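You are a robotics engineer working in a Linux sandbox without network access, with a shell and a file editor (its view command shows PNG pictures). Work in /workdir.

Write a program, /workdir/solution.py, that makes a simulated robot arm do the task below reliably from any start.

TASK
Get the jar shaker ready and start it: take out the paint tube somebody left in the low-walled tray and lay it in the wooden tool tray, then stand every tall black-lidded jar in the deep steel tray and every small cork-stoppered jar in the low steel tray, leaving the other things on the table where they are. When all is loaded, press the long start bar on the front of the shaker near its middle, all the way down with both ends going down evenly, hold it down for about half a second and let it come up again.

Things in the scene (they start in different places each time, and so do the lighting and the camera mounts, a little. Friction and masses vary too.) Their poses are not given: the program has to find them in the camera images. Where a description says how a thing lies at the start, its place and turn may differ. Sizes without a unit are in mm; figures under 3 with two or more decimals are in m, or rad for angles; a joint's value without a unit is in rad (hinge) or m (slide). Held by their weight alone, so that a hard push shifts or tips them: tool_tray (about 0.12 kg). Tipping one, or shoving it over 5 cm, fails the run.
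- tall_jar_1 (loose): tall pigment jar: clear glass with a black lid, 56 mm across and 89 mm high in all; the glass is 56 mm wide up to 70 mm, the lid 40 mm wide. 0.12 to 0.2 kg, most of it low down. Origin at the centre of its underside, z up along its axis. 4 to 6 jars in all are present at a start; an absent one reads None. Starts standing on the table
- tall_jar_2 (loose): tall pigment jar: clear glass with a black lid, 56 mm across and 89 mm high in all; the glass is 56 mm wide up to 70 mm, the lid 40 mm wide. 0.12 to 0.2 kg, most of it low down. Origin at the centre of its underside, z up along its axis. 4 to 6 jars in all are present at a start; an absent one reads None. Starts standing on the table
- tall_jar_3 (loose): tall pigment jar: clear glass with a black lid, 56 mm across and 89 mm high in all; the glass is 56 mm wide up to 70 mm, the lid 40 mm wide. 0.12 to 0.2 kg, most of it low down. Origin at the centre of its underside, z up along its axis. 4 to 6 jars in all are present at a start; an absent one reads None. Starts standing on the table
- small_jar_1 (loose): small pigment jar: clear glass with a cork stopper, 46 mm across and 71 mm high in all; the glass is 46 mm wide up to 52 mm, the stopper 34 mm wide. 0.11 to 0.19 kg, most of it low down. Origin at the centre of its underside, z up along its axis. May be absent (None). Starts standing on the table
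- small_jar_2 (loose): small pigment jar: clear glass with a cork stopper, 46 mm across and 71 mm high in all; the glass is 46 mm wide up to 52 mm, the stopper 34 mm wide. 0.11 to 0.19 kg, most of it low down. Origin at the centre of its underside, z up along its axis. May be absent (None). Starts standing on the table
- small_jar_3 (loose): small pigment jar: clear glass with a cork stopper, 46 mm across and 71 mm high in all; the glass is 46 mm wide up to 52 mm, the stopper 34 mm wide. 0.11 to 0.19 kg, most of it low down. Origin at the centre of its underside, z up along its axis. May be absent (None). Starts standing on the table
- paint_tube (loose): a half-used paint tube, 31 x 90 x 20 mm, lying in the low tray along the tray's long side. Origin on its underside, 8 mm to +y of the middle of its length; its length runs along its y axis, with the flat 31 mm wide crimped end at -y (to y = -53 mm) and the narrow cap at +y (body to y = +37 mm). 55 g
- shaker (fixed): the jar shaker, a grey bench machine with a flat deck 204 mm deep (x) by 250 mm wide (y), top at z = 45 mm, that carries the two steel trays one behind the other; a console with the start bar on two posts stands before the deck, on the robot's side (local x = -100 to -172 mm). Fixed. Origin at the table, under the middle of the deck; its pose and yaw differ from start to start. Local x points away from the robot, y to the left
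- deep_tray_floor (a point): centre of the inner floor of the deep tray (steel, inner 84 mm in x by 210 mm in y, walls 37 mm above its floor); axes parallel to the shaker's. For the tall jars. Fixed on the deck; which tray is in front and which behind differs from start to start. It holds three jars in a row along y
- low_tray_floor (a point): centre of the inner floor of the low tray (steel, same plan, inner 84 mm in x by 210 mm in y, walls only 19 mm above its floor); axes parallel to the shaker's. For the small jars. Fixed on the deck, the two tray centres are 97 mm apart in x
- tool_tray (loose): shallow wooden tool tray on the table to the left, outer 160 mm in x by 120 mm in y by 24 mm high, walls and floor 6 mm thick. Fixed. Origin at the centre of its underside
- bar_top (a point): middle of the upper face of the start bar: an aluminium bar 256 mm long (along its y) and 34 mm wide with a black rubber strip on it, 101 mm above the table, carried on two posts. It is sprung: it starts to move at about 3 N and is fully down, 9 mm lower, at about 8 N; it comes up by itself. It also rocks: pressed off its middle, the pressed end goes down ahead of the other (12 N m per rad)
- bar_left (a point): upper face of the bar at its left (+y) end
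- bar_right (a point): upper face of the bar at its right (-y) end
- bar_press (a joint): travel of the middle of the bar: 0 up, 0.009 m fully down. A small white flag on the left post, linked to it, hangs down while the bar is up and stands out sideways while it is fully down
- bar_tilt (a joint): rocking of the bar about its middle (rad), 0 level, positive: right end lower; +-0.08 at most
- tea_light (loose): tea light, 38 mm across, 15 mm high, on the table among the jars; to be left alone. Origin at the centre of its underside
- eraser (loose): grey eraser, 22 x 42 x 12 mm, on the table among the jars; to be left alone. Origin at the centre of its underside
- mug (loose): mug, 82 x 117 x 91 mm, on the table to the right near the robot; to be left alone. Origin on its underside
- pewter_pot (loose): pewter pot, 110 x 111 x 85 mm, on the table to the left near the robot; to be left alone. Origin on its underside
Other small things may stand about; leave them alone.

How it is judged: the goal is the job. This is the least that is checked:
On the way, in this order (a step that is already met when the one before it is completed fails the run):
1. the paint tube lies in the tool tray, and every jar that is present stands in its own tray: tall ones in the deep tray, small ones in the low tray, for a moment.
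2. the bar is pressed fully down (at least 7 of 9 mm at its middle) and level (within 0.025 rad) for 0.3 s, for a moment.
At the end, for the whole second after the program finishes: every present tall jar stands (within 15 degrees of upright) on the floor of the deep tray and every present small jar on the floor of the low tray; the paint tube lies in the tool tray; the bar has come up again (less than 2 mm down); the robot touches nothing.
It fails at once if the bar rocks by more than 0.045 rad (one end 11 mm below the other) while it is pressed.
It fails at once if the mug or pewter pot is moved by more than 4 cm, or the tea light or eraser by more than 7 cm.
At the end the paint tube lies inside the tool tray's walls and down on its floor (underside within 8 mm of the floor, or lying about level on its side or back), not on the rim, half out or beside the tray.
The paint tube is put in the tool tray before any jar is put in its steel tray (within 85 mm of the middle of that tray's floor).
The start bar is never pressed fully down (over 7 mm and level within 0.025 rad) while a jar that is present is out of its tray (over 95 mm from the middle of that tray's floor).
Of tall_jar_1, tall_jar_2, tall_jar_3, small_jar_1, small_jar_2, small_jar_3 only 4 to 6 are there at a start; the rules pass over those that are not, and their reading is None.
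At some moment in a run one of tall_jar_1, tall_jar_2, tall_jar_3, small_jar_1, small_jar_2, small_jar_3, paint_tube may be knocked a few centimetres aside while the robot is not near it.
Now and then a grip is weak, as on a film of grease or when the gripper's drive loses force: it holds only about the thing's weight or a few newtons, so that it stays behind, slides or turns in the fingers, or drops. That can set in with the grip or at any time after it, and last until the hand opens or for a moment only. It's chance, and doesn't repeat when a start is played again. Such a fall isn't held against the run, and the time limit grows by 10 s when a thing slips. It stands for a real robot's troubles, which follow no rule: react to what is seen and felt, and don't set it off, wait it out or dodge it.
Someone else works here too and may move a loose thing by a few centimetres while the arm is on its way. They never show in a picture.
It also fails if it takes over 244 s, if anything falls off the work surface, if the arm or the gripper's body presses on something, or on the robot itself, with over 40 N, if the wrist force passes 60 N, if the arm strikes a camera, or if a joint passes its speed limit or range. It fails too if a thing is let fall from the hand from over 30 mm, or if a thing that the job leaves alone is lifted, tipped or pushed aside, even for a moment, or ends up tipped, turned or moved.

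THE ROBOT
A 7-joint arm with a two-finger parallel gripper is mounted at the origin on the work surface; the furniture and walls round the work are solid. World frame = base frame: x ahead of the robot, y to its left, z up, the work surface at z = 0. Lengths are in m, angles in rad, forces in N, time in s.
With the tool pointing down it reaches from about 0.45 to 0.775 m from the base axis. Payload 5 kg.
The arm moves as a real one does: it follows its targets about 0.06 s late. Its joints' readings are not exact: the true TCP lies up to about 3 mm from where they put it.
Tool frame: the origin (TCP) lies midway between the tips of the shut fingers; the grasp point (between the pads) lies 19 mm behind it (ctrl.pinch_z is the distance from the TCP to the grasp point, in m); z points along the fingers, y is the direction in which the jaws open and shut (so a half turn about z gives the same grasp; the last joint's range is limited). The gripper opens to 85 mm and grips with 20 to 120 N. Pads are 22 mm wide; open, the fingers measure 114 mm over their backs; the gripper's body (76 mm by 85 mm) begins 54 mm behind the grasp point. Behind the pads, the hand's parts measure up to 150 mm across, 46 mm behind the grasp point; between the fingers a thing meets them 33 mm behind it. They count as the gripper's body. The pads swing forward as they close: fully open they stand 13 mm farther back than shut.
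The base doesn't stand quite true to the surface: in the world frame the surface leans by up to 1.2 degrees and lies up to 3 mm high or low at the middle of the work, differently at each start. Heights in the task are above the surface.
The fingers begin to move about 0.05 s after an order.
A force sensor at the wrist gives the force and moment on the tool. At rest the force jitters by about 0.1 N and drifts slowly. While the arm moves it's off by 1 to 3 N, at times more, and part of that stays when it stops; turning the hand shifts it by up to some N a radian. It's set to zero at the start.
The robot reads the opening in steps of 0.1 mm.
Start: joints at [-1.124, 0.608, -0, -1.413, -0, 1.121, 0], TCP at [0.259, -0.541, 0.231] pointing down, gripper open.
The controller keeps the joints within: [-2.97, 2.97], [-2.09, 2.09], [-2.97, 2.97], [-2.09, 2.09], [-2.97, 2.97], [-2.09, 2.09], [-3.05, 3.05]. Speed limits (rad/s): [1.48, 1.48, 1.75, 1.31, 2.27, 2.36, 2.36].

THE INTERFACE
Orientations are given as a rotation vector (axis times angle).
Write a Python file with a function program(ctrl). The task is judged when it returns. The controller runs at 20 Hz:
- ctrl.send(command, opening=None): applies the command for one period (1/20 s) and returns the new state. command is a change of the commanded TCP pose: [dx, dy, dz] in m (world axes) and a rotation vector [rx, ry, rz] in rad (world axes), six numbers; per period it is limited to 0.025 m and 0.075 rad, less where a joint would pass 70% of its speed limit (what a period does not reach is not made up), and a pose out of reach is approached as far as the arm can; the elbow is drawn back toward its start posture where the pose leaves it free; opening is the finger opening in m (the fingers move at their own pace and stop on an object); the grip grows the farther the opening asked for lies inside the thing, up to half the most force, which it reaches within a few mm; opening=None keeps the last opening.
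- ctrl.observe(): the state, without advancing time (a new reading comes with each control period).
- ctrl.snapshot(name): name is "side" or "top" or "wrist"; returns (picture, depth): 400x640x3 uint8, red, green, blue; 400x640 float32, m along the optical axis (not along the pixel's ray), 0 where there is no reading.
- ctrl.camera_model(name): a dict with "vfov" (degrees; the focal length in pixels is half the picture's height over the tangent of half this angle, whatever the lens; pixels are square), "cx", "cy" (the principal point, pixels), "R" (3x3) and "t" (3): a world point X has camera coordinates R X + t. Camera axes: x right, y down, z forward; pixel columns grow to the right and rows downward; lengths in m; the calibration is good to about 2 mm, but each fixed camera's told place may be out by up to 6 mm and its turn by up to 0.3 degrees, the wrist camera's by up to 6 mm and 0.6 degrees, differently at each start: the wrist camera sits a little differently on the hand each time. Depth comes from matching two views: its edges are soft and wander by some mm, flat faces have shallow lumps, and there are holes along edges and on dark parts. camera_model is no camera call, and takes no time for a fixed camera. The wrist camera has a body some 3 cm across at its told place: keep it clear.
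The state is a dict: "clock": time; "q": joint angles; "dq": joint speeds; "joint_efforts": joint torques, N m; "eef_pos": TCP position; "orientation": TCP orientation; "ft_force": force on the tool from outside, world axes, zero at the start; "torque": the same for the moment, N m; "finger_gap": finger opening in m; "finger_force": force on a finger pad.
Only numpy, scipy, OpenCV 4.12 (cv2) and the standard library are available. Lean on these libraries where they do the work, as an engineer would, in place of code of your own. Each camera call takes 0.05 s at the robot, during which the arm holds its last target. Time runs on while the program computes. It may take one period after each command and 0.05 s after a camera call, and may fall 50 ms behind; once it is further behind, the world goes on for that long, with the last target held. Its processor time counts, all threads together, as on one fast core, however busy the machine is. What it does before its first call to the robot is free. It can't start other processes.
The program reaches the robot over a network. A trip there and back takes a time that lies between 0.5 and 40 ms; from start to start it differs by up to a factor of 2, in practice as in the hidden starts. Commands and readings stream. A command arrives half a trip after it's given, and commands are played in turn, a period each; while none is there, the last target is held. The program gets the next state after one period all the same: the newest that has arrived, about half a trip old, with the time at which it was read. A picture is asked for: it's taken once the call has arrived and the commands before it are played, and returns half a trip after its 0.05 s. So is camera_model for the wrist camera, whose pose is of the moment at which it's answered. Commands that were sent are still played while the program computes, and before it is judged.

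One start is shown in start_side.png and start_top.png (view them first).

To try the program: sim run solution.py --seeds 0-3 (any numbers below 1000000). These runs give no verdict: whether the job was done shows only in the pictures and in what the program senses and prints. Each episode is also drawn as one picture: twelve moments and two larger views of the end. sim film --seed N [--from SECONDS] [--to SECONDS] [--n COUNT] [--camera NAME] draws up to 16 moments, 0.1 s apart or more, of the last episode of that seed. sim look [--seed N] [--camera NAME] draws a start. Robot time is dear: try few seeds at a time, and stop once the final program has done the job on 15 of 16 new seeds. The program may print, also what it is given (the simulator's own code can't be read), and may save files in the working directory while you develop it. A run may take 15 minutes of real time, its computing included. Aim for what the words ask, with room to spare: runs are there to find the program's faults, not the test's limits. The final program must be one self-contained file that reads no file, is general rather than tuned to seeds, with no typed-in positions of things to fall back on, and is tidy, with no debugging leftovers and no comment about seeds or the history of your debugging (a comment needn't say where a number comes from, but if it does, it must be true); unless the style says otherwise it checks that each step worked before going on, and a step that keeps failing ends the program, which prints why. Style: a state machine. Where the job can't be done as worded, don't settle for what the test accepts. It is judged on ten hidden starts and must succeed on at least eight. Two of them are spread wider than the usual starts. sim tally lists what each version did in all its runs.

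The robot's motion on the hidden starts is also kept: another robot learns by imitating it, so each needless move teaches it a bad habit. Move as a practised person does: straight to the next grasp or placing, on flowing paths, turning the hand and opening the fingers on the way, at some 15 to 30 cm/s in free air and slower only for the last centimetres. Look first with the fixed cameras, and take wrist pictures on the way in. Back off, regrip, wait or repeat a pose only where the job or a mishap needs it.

View /workdir/start_side.png

View /workdir/start_top.png

```bash
cd /workdir; ls -la; sim --help; sim run --help; sim look --help; sim film --help; nproc; python3 -V; python3 -c "import matplotlib; print(matplotlib.__version__)"
```

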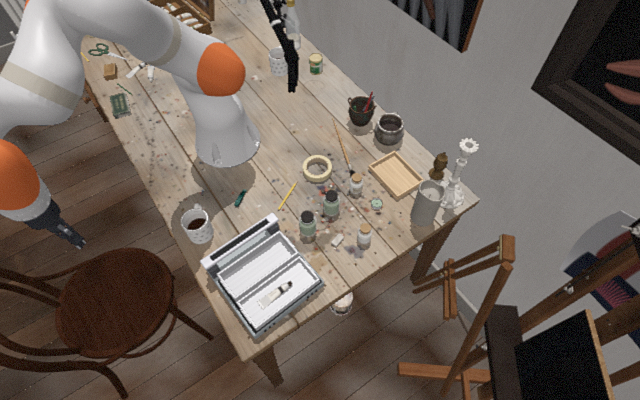

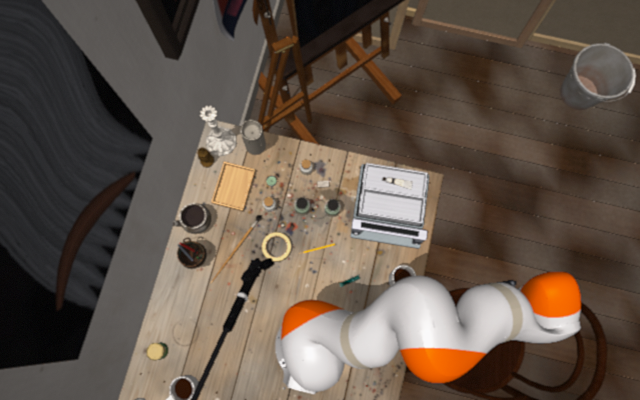

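```text
total 812
drwxr-xr-x  3 agent agent   4096 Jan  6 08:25 .
drwxr-xr-x 23 root  root    4096 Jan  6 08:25 ..
drwxr-xr-x  2 agent agent   4096 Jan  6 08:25 pics
-rw-r--r--  1 agent agent 477975 Jan  1  1970 start_side.png
-rw-r--r--  1 agent agent 337551 Jan  1  1970 start_top.png
usage: sim [-h] {run,look,film,tally} ...

positional arguments:
  {run,look,film,tally}

options:
  -h, --help            show this help message and exit
usage: sim run [-h] [--seeds SEEDS] [--film] program

positional arguments:
  program

options:
  -h, --help     show this help message and exit
  --seeds SEEDS
  --film
usage: sim look [-h] [--seed SEED] [--camera CAMERA]

options:
  -h, --help       show this help message and exit
  --seed SEED
  --camera CAMERA
usage: sim film [-h] [--seed SEED] [--from START] [--to STOP] [--n N]
                [--camera CAMERA]

options:
  -h, --help       show this help message and exit
  --seed SEED
  --from START
  --to STOP
  --n N
  --camera CAMERA
4
Python 3.13.15
Traceback (most recent call last):
  File "<string>", line 1, in <module>
    import matplotlib; print(matplotlib.__version__)
    ^^^^^^^^^^^^^^^^^
ModuleNotFoundError: No module named 'matplotlib'
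```

```bash
cd /workdir; mkdir -p data; cat > probe.py <<'E'
import numpy as np, pickle, time, os
def program(ctrl):
    d={'s':ctrl.observe(),'pinch':ctrl.pinch_z}
    for n in ('top','side','wrist'):
        d[n]=[ctrl.snapshot(n) for _ in range(2)]; d[n+'_m']=ctrl.camera_model(n)
    k=len([f for f in os.listdir('data') if f.startswith('p')])
    pickle.dump(d,open('data/p%d_%d.pkl'%(k,time.time()*1000%100000),'wb'))
    print(d['s'],d['pinch'],[d[n+'_m'] for n in ('top','side','wrist')], dir(ctrl))
E
sim run probe.py --seeds 0-1; ls data pics; sim tally
```

```text
seed 0: ran (1.75 s)
  peaks (forces smoothed over 0.04 s; joint_speed as a share of its limit): {'wrist_N': 0.02, 'joint_speed': 0.0}
  printed:
    {'clock': 0.0, 'q': array([-1.12400255e+00,  6.07798696e-01,  4.89648529e-06, -1.41319865e+00,
           -5.93627840e-08,  1.12059355e+00,  4.75788797e-06]), 'dq': array([-0.00368213, -0.00155088, -0.00301246, -0.00036309,  0.00217433,
            0.00590176,  0.00056804]), 'joint_efforts': array([-2.59111715e-01, -5.76612530e+01, -5.97816658e-01,  2.40066843e+01,
           -6.65714416e-01, -2.05202901e-02,  2.10937181e-02]), 'eef_pos': array([ 0.25924407, -0.54109233,  0.23132236]), 'orientation': array([-2.65838367e+00,  1.67409438e+00, -4.63210582e-06]), 'ft_force': array([0., 0., 0.]), 'torque': array([-0.0023322 , -0.00150856, -0.003508  ]), 'finger_force': 0.0, 'finger_gap': 0.085426} 0.0187 [{'vfov': 42.17134116636265, 'cx': 308.1167737958462, 'cy': 207.3207011387148, 'R': array([[ 0.2066019 , -0.978373  , -0.01009551],
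           [-0.95553095, -0.19953788, -0.21712952],
           [ 0.21041923,  0.05450594, -0.9760906 ]]), 't': array([0.02450812, 0.47514109, 1.76837298])}, {'vfov': 51.44271627738985, 'cx': 319.2514716863687, 'cy': 192.62944069313752, 'R': array([[ 0.55397638,  0.83253167, -0.00109337],
           [ 0.69744993, -0.46480775, -0.54545151],
           [-0.45461386,  0.30140468, -0.83814167]]), 't': array([-0.31416384, -0.20593699,  1.55099388])}, {'vfov': 50.76720263844257, 'cx': 312.57169151710434, 'cy': 204.96412650730846, 'R': array([[-9.01543860e-01, -4.32687368e-01,  5.56193283e-04],
           [-4.09338872e-01,  8.53310271e-01,  3.22960167e-01],
           [-1.40215390e-01,  2.90935084e-01, -9.46412395e-01]]), 't': array([0.01225332, 0.52642148, 0.5752653 ])}] ['Unreachable', '__class__', '__delattr__', '__dict__', '__dir__', '__doc__', '__eq__', '__format__', '__ge__', '__getattribute__', '__getstate__', '__gt__', '__hash__', '__init__', '__init_subclass__', '__le__', '__lt__', '__module__', '__ne__', '__new__', '__reduce__', '__reduce_ex__', '__repr__', '__setattr__', '__sizeof__', '__str__', '__subclasshook__', '__weakref__', 'camera_model', 'observe', 'pinch_z', 'send', 'snapshot']
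seed 1: ran (1.7 s)
  peaks (forces smoothed over 0.04 s; joint_speed as a share of its limit): {'wrist_N': 0.02, 'joint_speed': 0.0}
  printed:
    {'clock': 0.0, 'q': array([-1.12399934e+00,  6.07801512e-01,  6.19017633e-07, -1.41320173e+00,
            9.27176156e-07,  1.12060171e+00, -1.24732134e-06]), 'dq': array([-3.26798951e-03,  6.08698884e-05,  3.99170563e-03,  3.27905331e-03,
            2.16186749e-03,  2.84122219e-03,  1.66221177e-03]), 'joint_efforts': array([ 8.98943297e-01, -5.77747053e+01, -3.61038086e-02,  2.39754454e+01,
           -5.94116217e-01, -8.98819651e-04,  2.06801985e-02]), 'eef_pos': array([ 0.25924202, -0.54108859,  0.23131957]), 'orientation': array([-2.65838286e+00,  1.67408408e+00,  1.53460859e-05]), 'ft_force': array([0., 0., 0.]), 'torque': array([ 0.00346173, -0.00792029,  0.0023433 ]), 'finger_force': 0.0, 'finger_gap': 0.085426} 0.0187 [{'vfov': 42.17134116636265, 'cx': 308.1167737958462, 'cy': 207.3207011387148, 'R': array([[-0.01979169, -0.99881721, -0.04441243],
           [-0.98407668,  0.02730918, -0.175634  ],
           [ 0.17663913,  0.04022915, -0.98345322]]), 't': array([0.11736145, 0.42480402, 1.77838174])}, {'vfov': 51.44271627738985, 'cx': 319.2514716863687, 'cy': 192.62944069313752, 'R': array([[ 0.52744188,  0.8494219 , -0.01695597],
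           [ 0.70951203, -0.45136855, -0.54116458],
           [-0.46733043,  0.2734024 , -0.84074574]]), 't': array([-0.29906076, -0.22853319,  1.58360968])}, {'vfov': 50.76720263844257, 'cx': 312.57169151710434, 'cy': 204.96412650730846, 'R': array([[-9.01543944e-01, -4.32687193e-01,  5.56259395e-04],
           [-4.09338701e-01,  8.53310388e-01,  3.22960074e-01],
           [-1.40215350e-01,  2.90935001e-01, -9.46412426e-01]]), 't': array([0.01224997, 0.52642069, 0.57526748])}] ['Unreachable', '__class__', '__delattr__', '__dict__', '__dir__', '__doc__', '__eq__', '__format__', '__ge__', '__getattribute__', '__getstate__', '__gt__', '__hash__', '__init__', '__init_subclass__', '__le__', '__lt__', '__module__', '__ne__', '__new__', '__reduce__', '__reduce_ex__', '__repr__', '__setattr__', '__sizeof__', '__str__', '__subclasshook__', '__weakref__', 'camera_model', 'observe', 'pinch_z', 'send', 'snapshot']
2 run
data:
p0_79831.pkl
p1_79884.pkl

pics:
version 1, probe.py: 2 runs, on seeds 0-1; peak wrist force 0 N, highest fall 0 mm, largest shift of a thing to be left alone 0 mm
The program as it stands hasn't run.
```

```bash
cd /workdir; sim run probe.py --seeds 2-9 | grep -c ran; ls data pics; cat > viz.py <<'E'
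import numpy as np, cv2, pickle, glob
def load(k): return pickle.load(open(glob.glob('data/p%d_*.pkl'%k)[0],'rb'))
def cloud(dep,m):
    f=200/np.tan(np.radians(m['vfov'])/2)
    v,u=np.mgrid[:400,:640]
    c=np.stack([(u-m['cx'])/f*dep,(v-m['cy'])/f*dep,dep],-1)
    return (c-m['t'])@m['R']
def proj(X,m):
    f=200/np.tan(np.radians(m['vfov'])/2)
    c=X@m['R'].T+m['t']; return np.stack([c[...,0]/c[...,2]*f+m['cx'],c[...,1]/c[...,2]*f+m['cy']],-1)
def hcol(z,valid,lo=-.01,hi=.12):
    h=cv2.applyColorMap(np.clip((z-lo)/(hi-lo)*255,0,255).astype(np.uint8),cv2.COLORMAP_TURBO); h[~valid]=0; return h
if __name__=='__main__':
  import sys
  for k in map(int,sys.argv[1:]):
    d=load(k); rows=[]
    for n in ('top','side'):
        im,dep=d[n][0]; m=d[n+'_m']; P=cloud(dep,m)
        c=proj(np.array([.58,0.03,0]),m).astype(int); x0=max(c[0]-160,0); y0=max(c[1]-100,0)
        a=im[y0:y0+200,x0:x0+320,::-1]; b=hcol(P[...,2],dep>0)[y0:y0+200,x0:x0+320]
        rows.append(np.hstack([cv2.resize(x,(960,600),interpolation=cv2.INTER_CUBIC if x is a else cv2.INTER_NEAREST) for x in (a,b)]))
        print(n,-m['R'].T@m['t'])
    cv2.imwrite('pics/v%d.png'%k,np.vstack(rows))
E
python3 viz.py 0 1 2 3 4 5 6 7 8 9
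```

View /workdir/pics/v0.png

View /workdir/pics/v1.png

```text
8
data:
p0_79831.pkl
p1_79884.pkl
p2_209.pkl
p3_457.pkl
p4_1219.pkl
p5_1344.pkl
p6_7809.pkl
p7_8941.pkl
p8_9414.pkl
p9_9604.pkl

pics:
top [0.07684893 0.02239989 1.82950682]
side [ 1.0227734  -0.30164658  1.18728046]
top [0.10623069 0.0340788  1.82877758]
side [ 1.05995322 -0.28208662  1.20266815]
top [0.0409402  0.01352141 1.83635948]
side [ 0.9980024  -0.29787312  1.21088327]
top [ 5.57489743e-02 -1.12261054e-03  1.84866251e+00]
side [ 1.04077925 -0.30519328  1.20348537]
top [ 5.32881584e-02 -1.30023578e-03  1.84736283e+00]
side [ 1.05134058 -0.31413134  1.19020748]
top [0.09959258 0.03671566 1.82699876]
side [ 1.04320865 -0.27786314  1.21038407]
top [0.08680824 0.00529731 1.85785016]
side [ 1.04246205 -0.2976723   1.20605868]
top [0.0602747  0.01148022 1.81638323]
side [ 1.01306776 -0.32664375  1.18347492]
top [0.06429762 0.03998907 1.84403011]
side [ 1.05924543 -0.27829745  1.20236499]
top [0.07506847 0.03888968 1.85174921]
side [ 1.05717692 -0.29961488  1.19016971]
```

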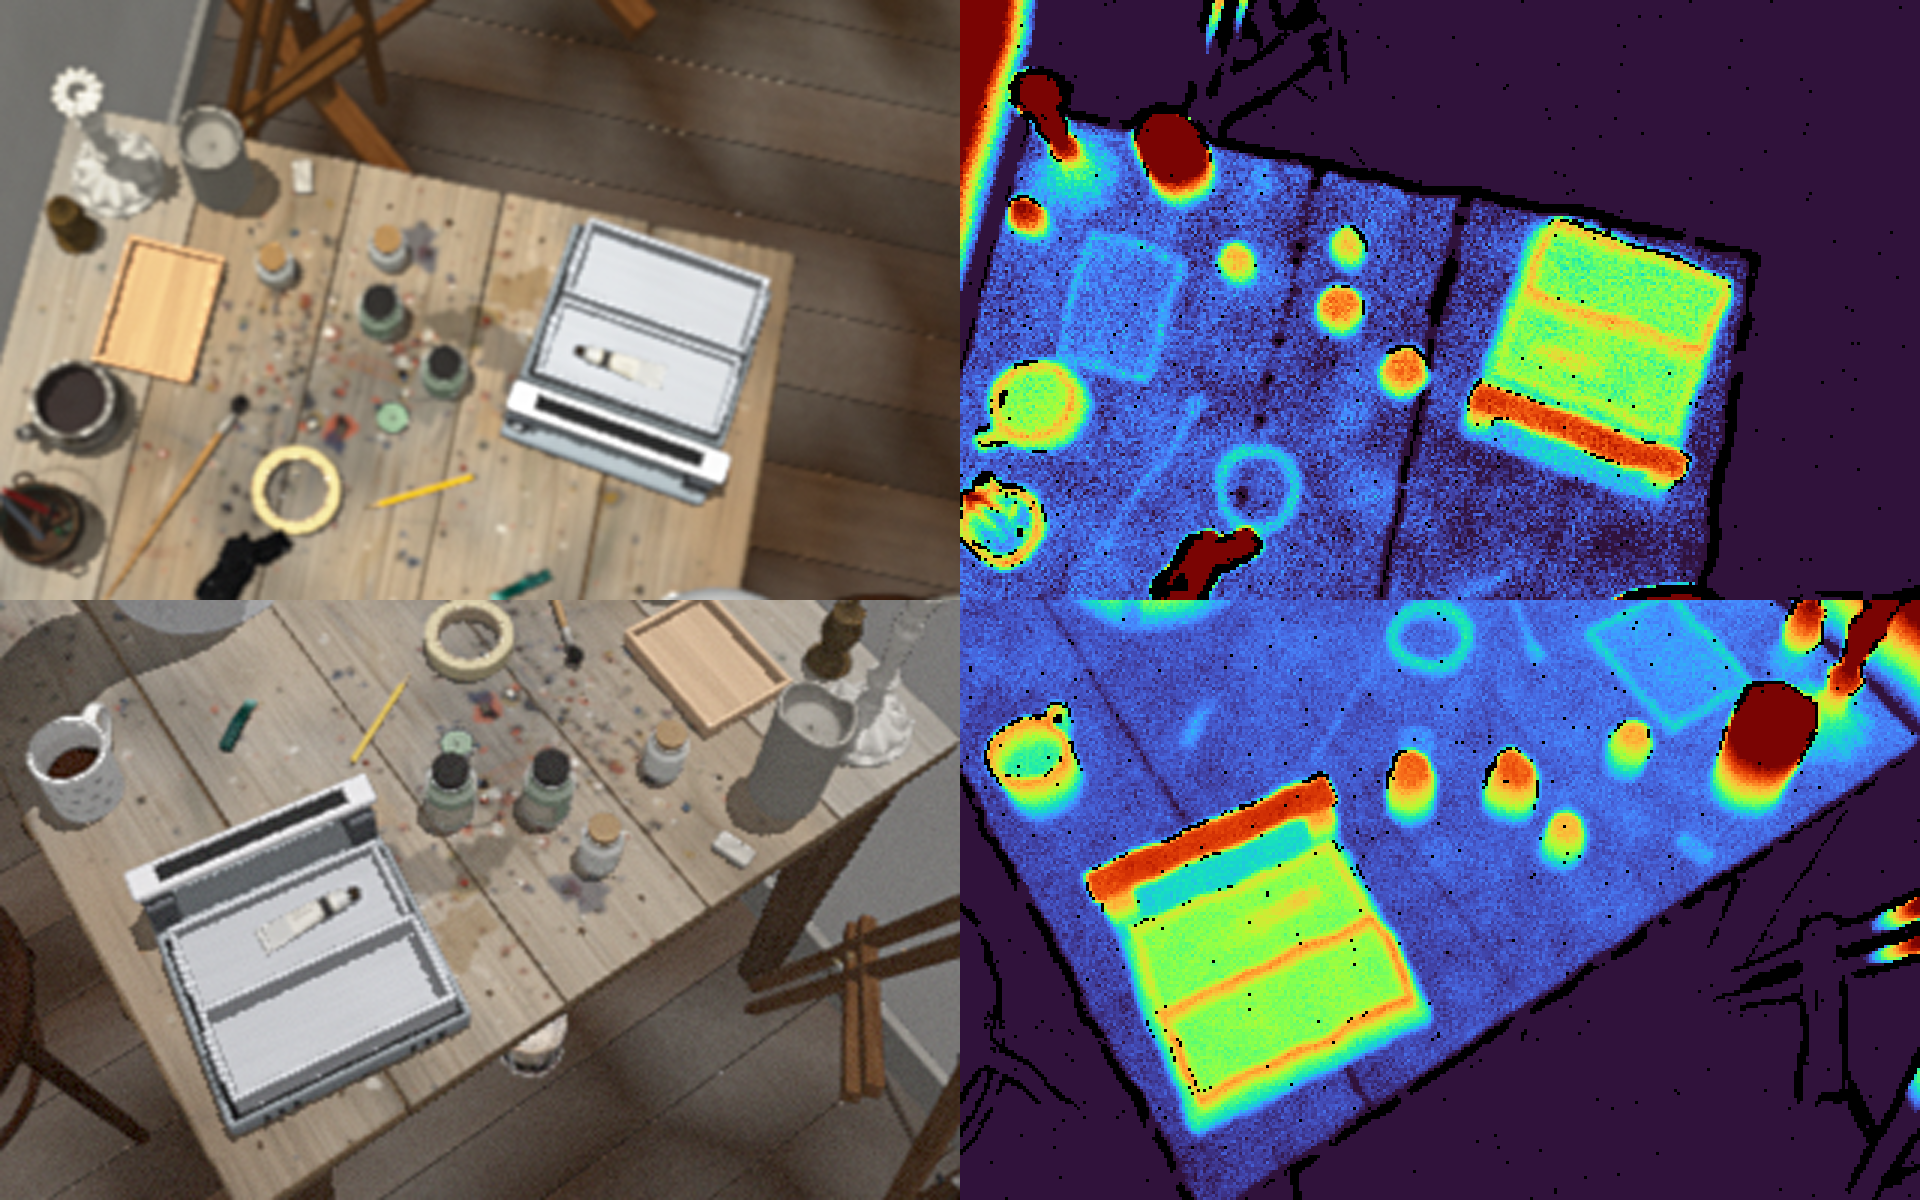

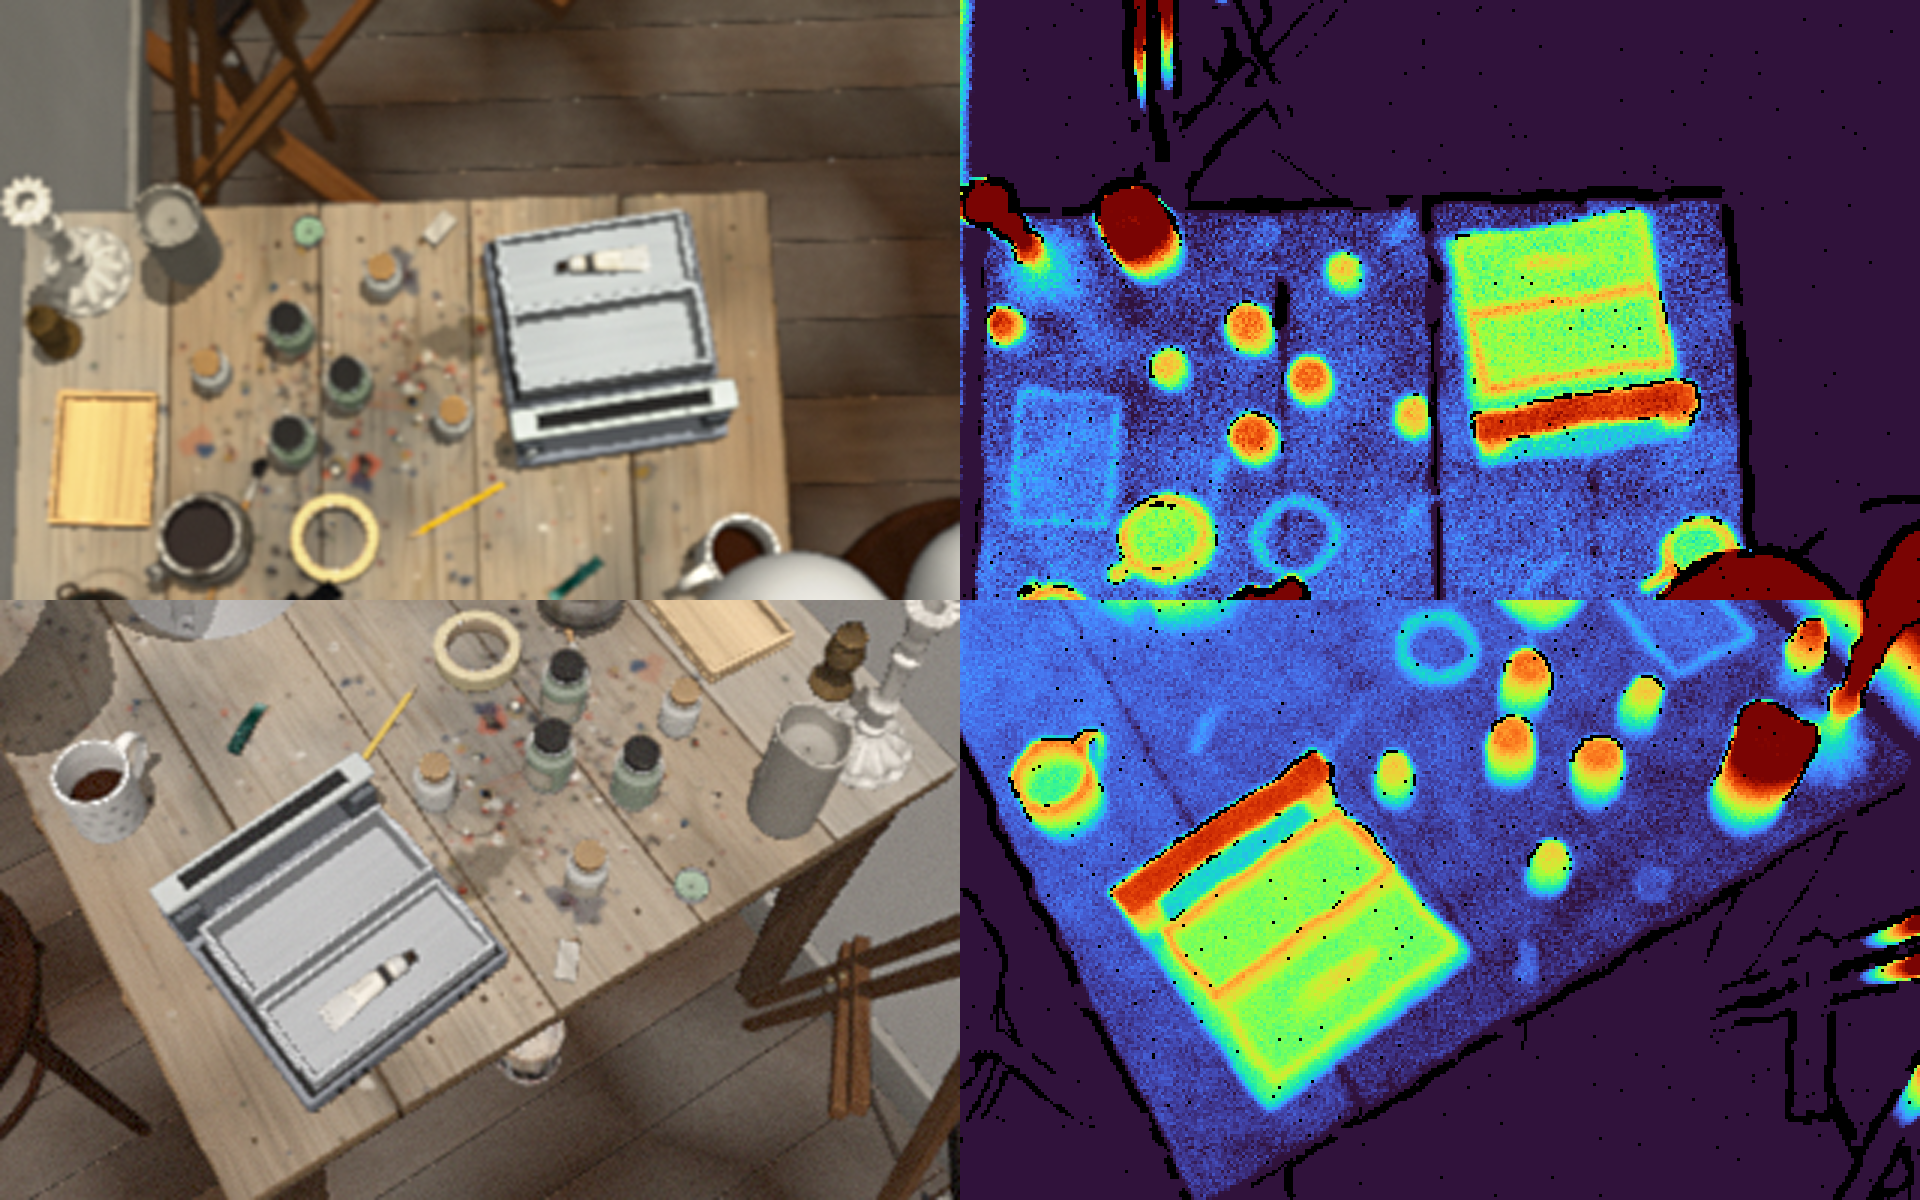

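```bash
cd /workdir; cat > viz2.py <<'E'
from viz import *
def ortho(d,names,res=.003,x=(0.1,.9),y=(-.5,.65),hi=.12):
    H=int((x[1]-x[0])/res);W=int((y[1]-y[0])/res)
    Z=np.full((H,W),-1.);C=np.zeros((H,W,3),np.uint8)
    for n in names:
        im,dep=d[n][0];m=d[n+'_m'];P=cloud(dep,m)
        P=cv2.resize(P,None,fx=2,fy=2,interpolation=cv2.INTER_LINEAR); ok=cv2.resize(cv2.erode((dep>0).astype(np.uint8),np.ones((3,3))),None,fx=2,fy=2,interpolation=0)>0; im=cv2.resize(im,None,fx=2,fy=2)
        P=P[ok];c=im[ok];o=np.argsort(P[:,2]);P=P[o];c=c[o]
        i=((x[1]-P[:,0])/res).astype(int);j=((y[1]-P[:,1])/res).astype(int)
        k=(i>=0)&(i<H)&(j>=0)&(j<W);i,j,P,c=i[k],j[k],P[k],c[k]
        k=P[:,2]>Z[i,j]; Z[i[k],j[k]]=P[k,2];C[i[k],j[k]]=c[k]
    h=hcol(Z,Z>-.05,hi=hi);C=C[...,::-1].copy()
    for a in np.arange(.1,.9,.1):
        i=int((x[1]-a)/res);h[i:i+1,::4]=255
    for a in np.arange(-.5,.65,.1):
        j=int((y[1]-a)/res);h[::4,j:j+1]=255
    for r in (.45,.775): cv2.circle(C,(int(y[1]/res),int(x[1]/res)),int(r/res),(0,0,255))
    return C,h
if __name__=='__main__':
    r=[ortho(load(k),['top']) for k in range(10)]
    t=[a for a,b in r]; t+= [r[0][1],r[1][1]]
    cv2.imwrite('pics/o.png',np.vstack([np.hstack(t[i*4:i*4+4]) for i in range(3)]))
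    cv2.imwrite('pics/o2.png',np.hstack(ortho(load(0),['top','side'],res=.002,x=(-.3,.9),y=(-.7,.9),hi=.7)))
    d=load(0); cv2.imwrite('pics/w.png',d['wrist'][0][0][...,::-1])
    from scipy.spatial.transform import Rotation as Ro
    R=Ro.from_rotvec(d['s']['orientation']).as_matrix();m=d['wrist_m']
    print(R, R.T@(-m['R'].T@m['t']-d['s']['eef_pos']), R.T@m['R'].T)
E
python3 viz2.py
```

View /workdir/pics/o.png

View /workdir/pics/o2.png

View /workdir/pics/w.png

```text
[[ 4.32075625e-01 -9.01837377e-01  3.23296924e-06]
 [-9.01837377e-01 -4.32075625e-01 -4.00060488e-07]
 [ 1.75767671e-06 -2.74275611e-06 -1.00000000e+00]] [ 0.084001   -0.01292288 -0.14309568] [[ 6.78514264e-04 -9.46411878e-01 -3.22961449e-01]
 [ 9.99999614e-01  4.61639516e-04  7.48116786e-04]
 [-5.58934845e-04 -3.22961832e-01  9.46411825e-01]]
```

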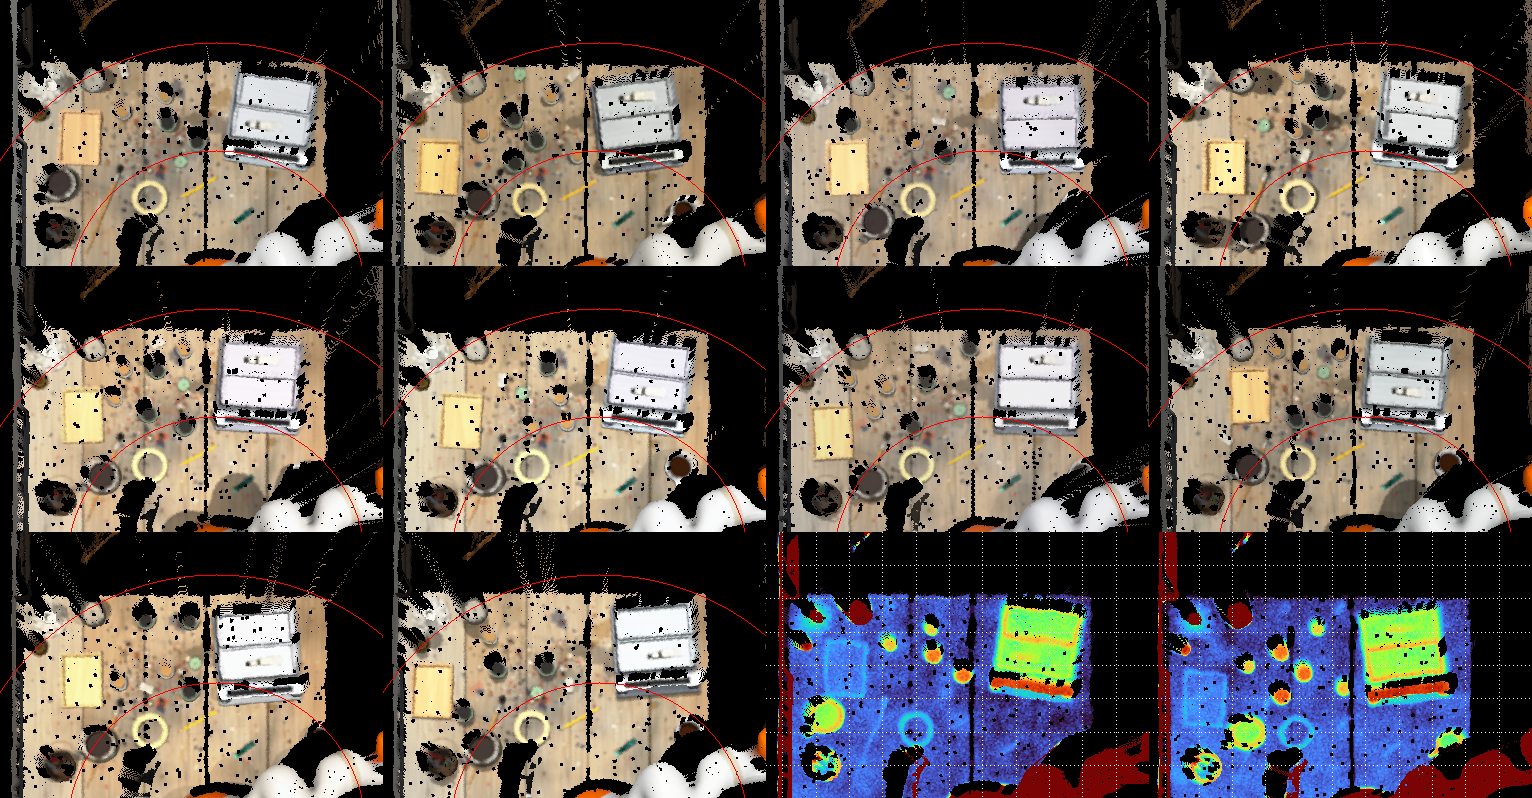

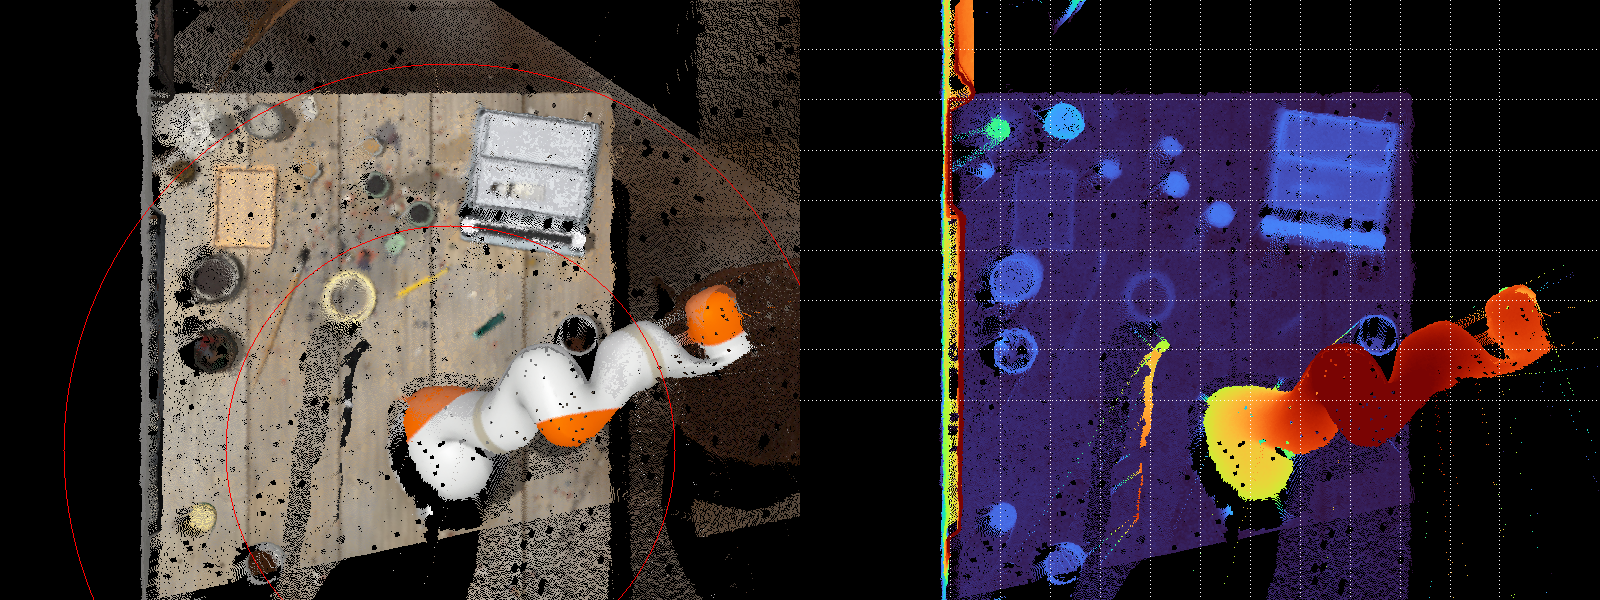

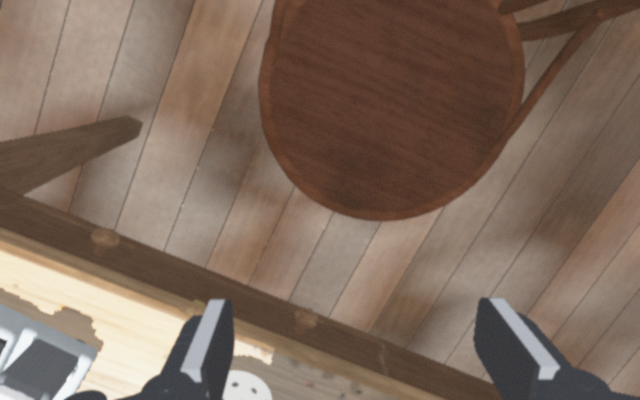

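```bash
cd /workdir; cat > t1.py <<'E'
from viz import *
from scipy.spatial.transform import Rotation as Ro
np.set_printoptions(precision=3,suppress=True,linewidth=150)
T=[]
for k in range(10):
    d=load(k)
    if k<3:
      for n in ('top','side'):
        P=cloud(d[n][0][1],d[n+'_m'])[d[n][0][1]>0]
        P=P[(P[:,1]>.15)&(P[:,1]<.3)&(P[:,2]>.3)&(P[:,2]<.9)&(P[:,0]>-.3)&(P[:,0]<.4)]
        print(k,n,[np.median(P[abs(P[:,0]-x)<.02],0) for x in (-.1,0,.1,.15,.2) if (abs(P[:,0]-x)<.02).any()])
    im,dep=d['wrist'][0]
    if k<6:T.append(np.vstack([im[270:,130:,::-1],hcol(dep,dep>0,.1,.2)[270:,130:]]))
d=load(0)
a=cv2.resize(d['side'][0][0][0:130,200:330,::-1],(520,520),interpolation=cv2.INTER_CUBIC)
a=(255*(a/255.)**.5).astype(np.uint8)
b=np.vstack([np.hstack(T[:3]),np.hstack(T[3:])])
cv2.imwrite('pics/w.png',np.hstack([b,a]))
E
python3 t1.py
```

View /workdir/pics/w.png

```text
0 top [array([-0.1  ,  0.222,  0.577]), array([0.009, 0.217, 0.521]), array([0.101, 0.202, 0.469]), array([0.149, 0.199, 0.44 ]), array([0.195, 0.181, 0.407])]
0 side [array([-0.013,  0.263,  0.425]), array([0.099, 0.203, 0.471]), array([0.145, 0.198, 0.444]), array([0.193, 0.187, 0.411])]
1 top [array([-0.092,  0.231,  0.577]), array([0.007, 0.225, 0.525]), array([0.102, 0.212, 0.471]), array([0.151, 0.21 , 0.441]), array([0.194, 0.194, 0.416])]
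1 side [array([-0.107,  0.294,  0.345]), array([0.002, 0.234, 0.443]), array([0.102, 0.21 , 0.477]), array([0.144, 0.203, 0.451]), array([0.204, 0.191, 0.414])]
2 top [array([-0.098,  0.219,  0.556]), array([0.002, 0.205, 0.503]), array([0.1  , 0.198, 0.453]), array([0.152, 0.193, 0.432]), array([0.189, 0.17 , 0.367])]
2 side [array([0.001, 0.232, 0.444]), array([0.094, 0.207, 0.449]), array([0.15 , 0.198, 0.424]), array([0.191, 0.19 , 0.38 ])]
```

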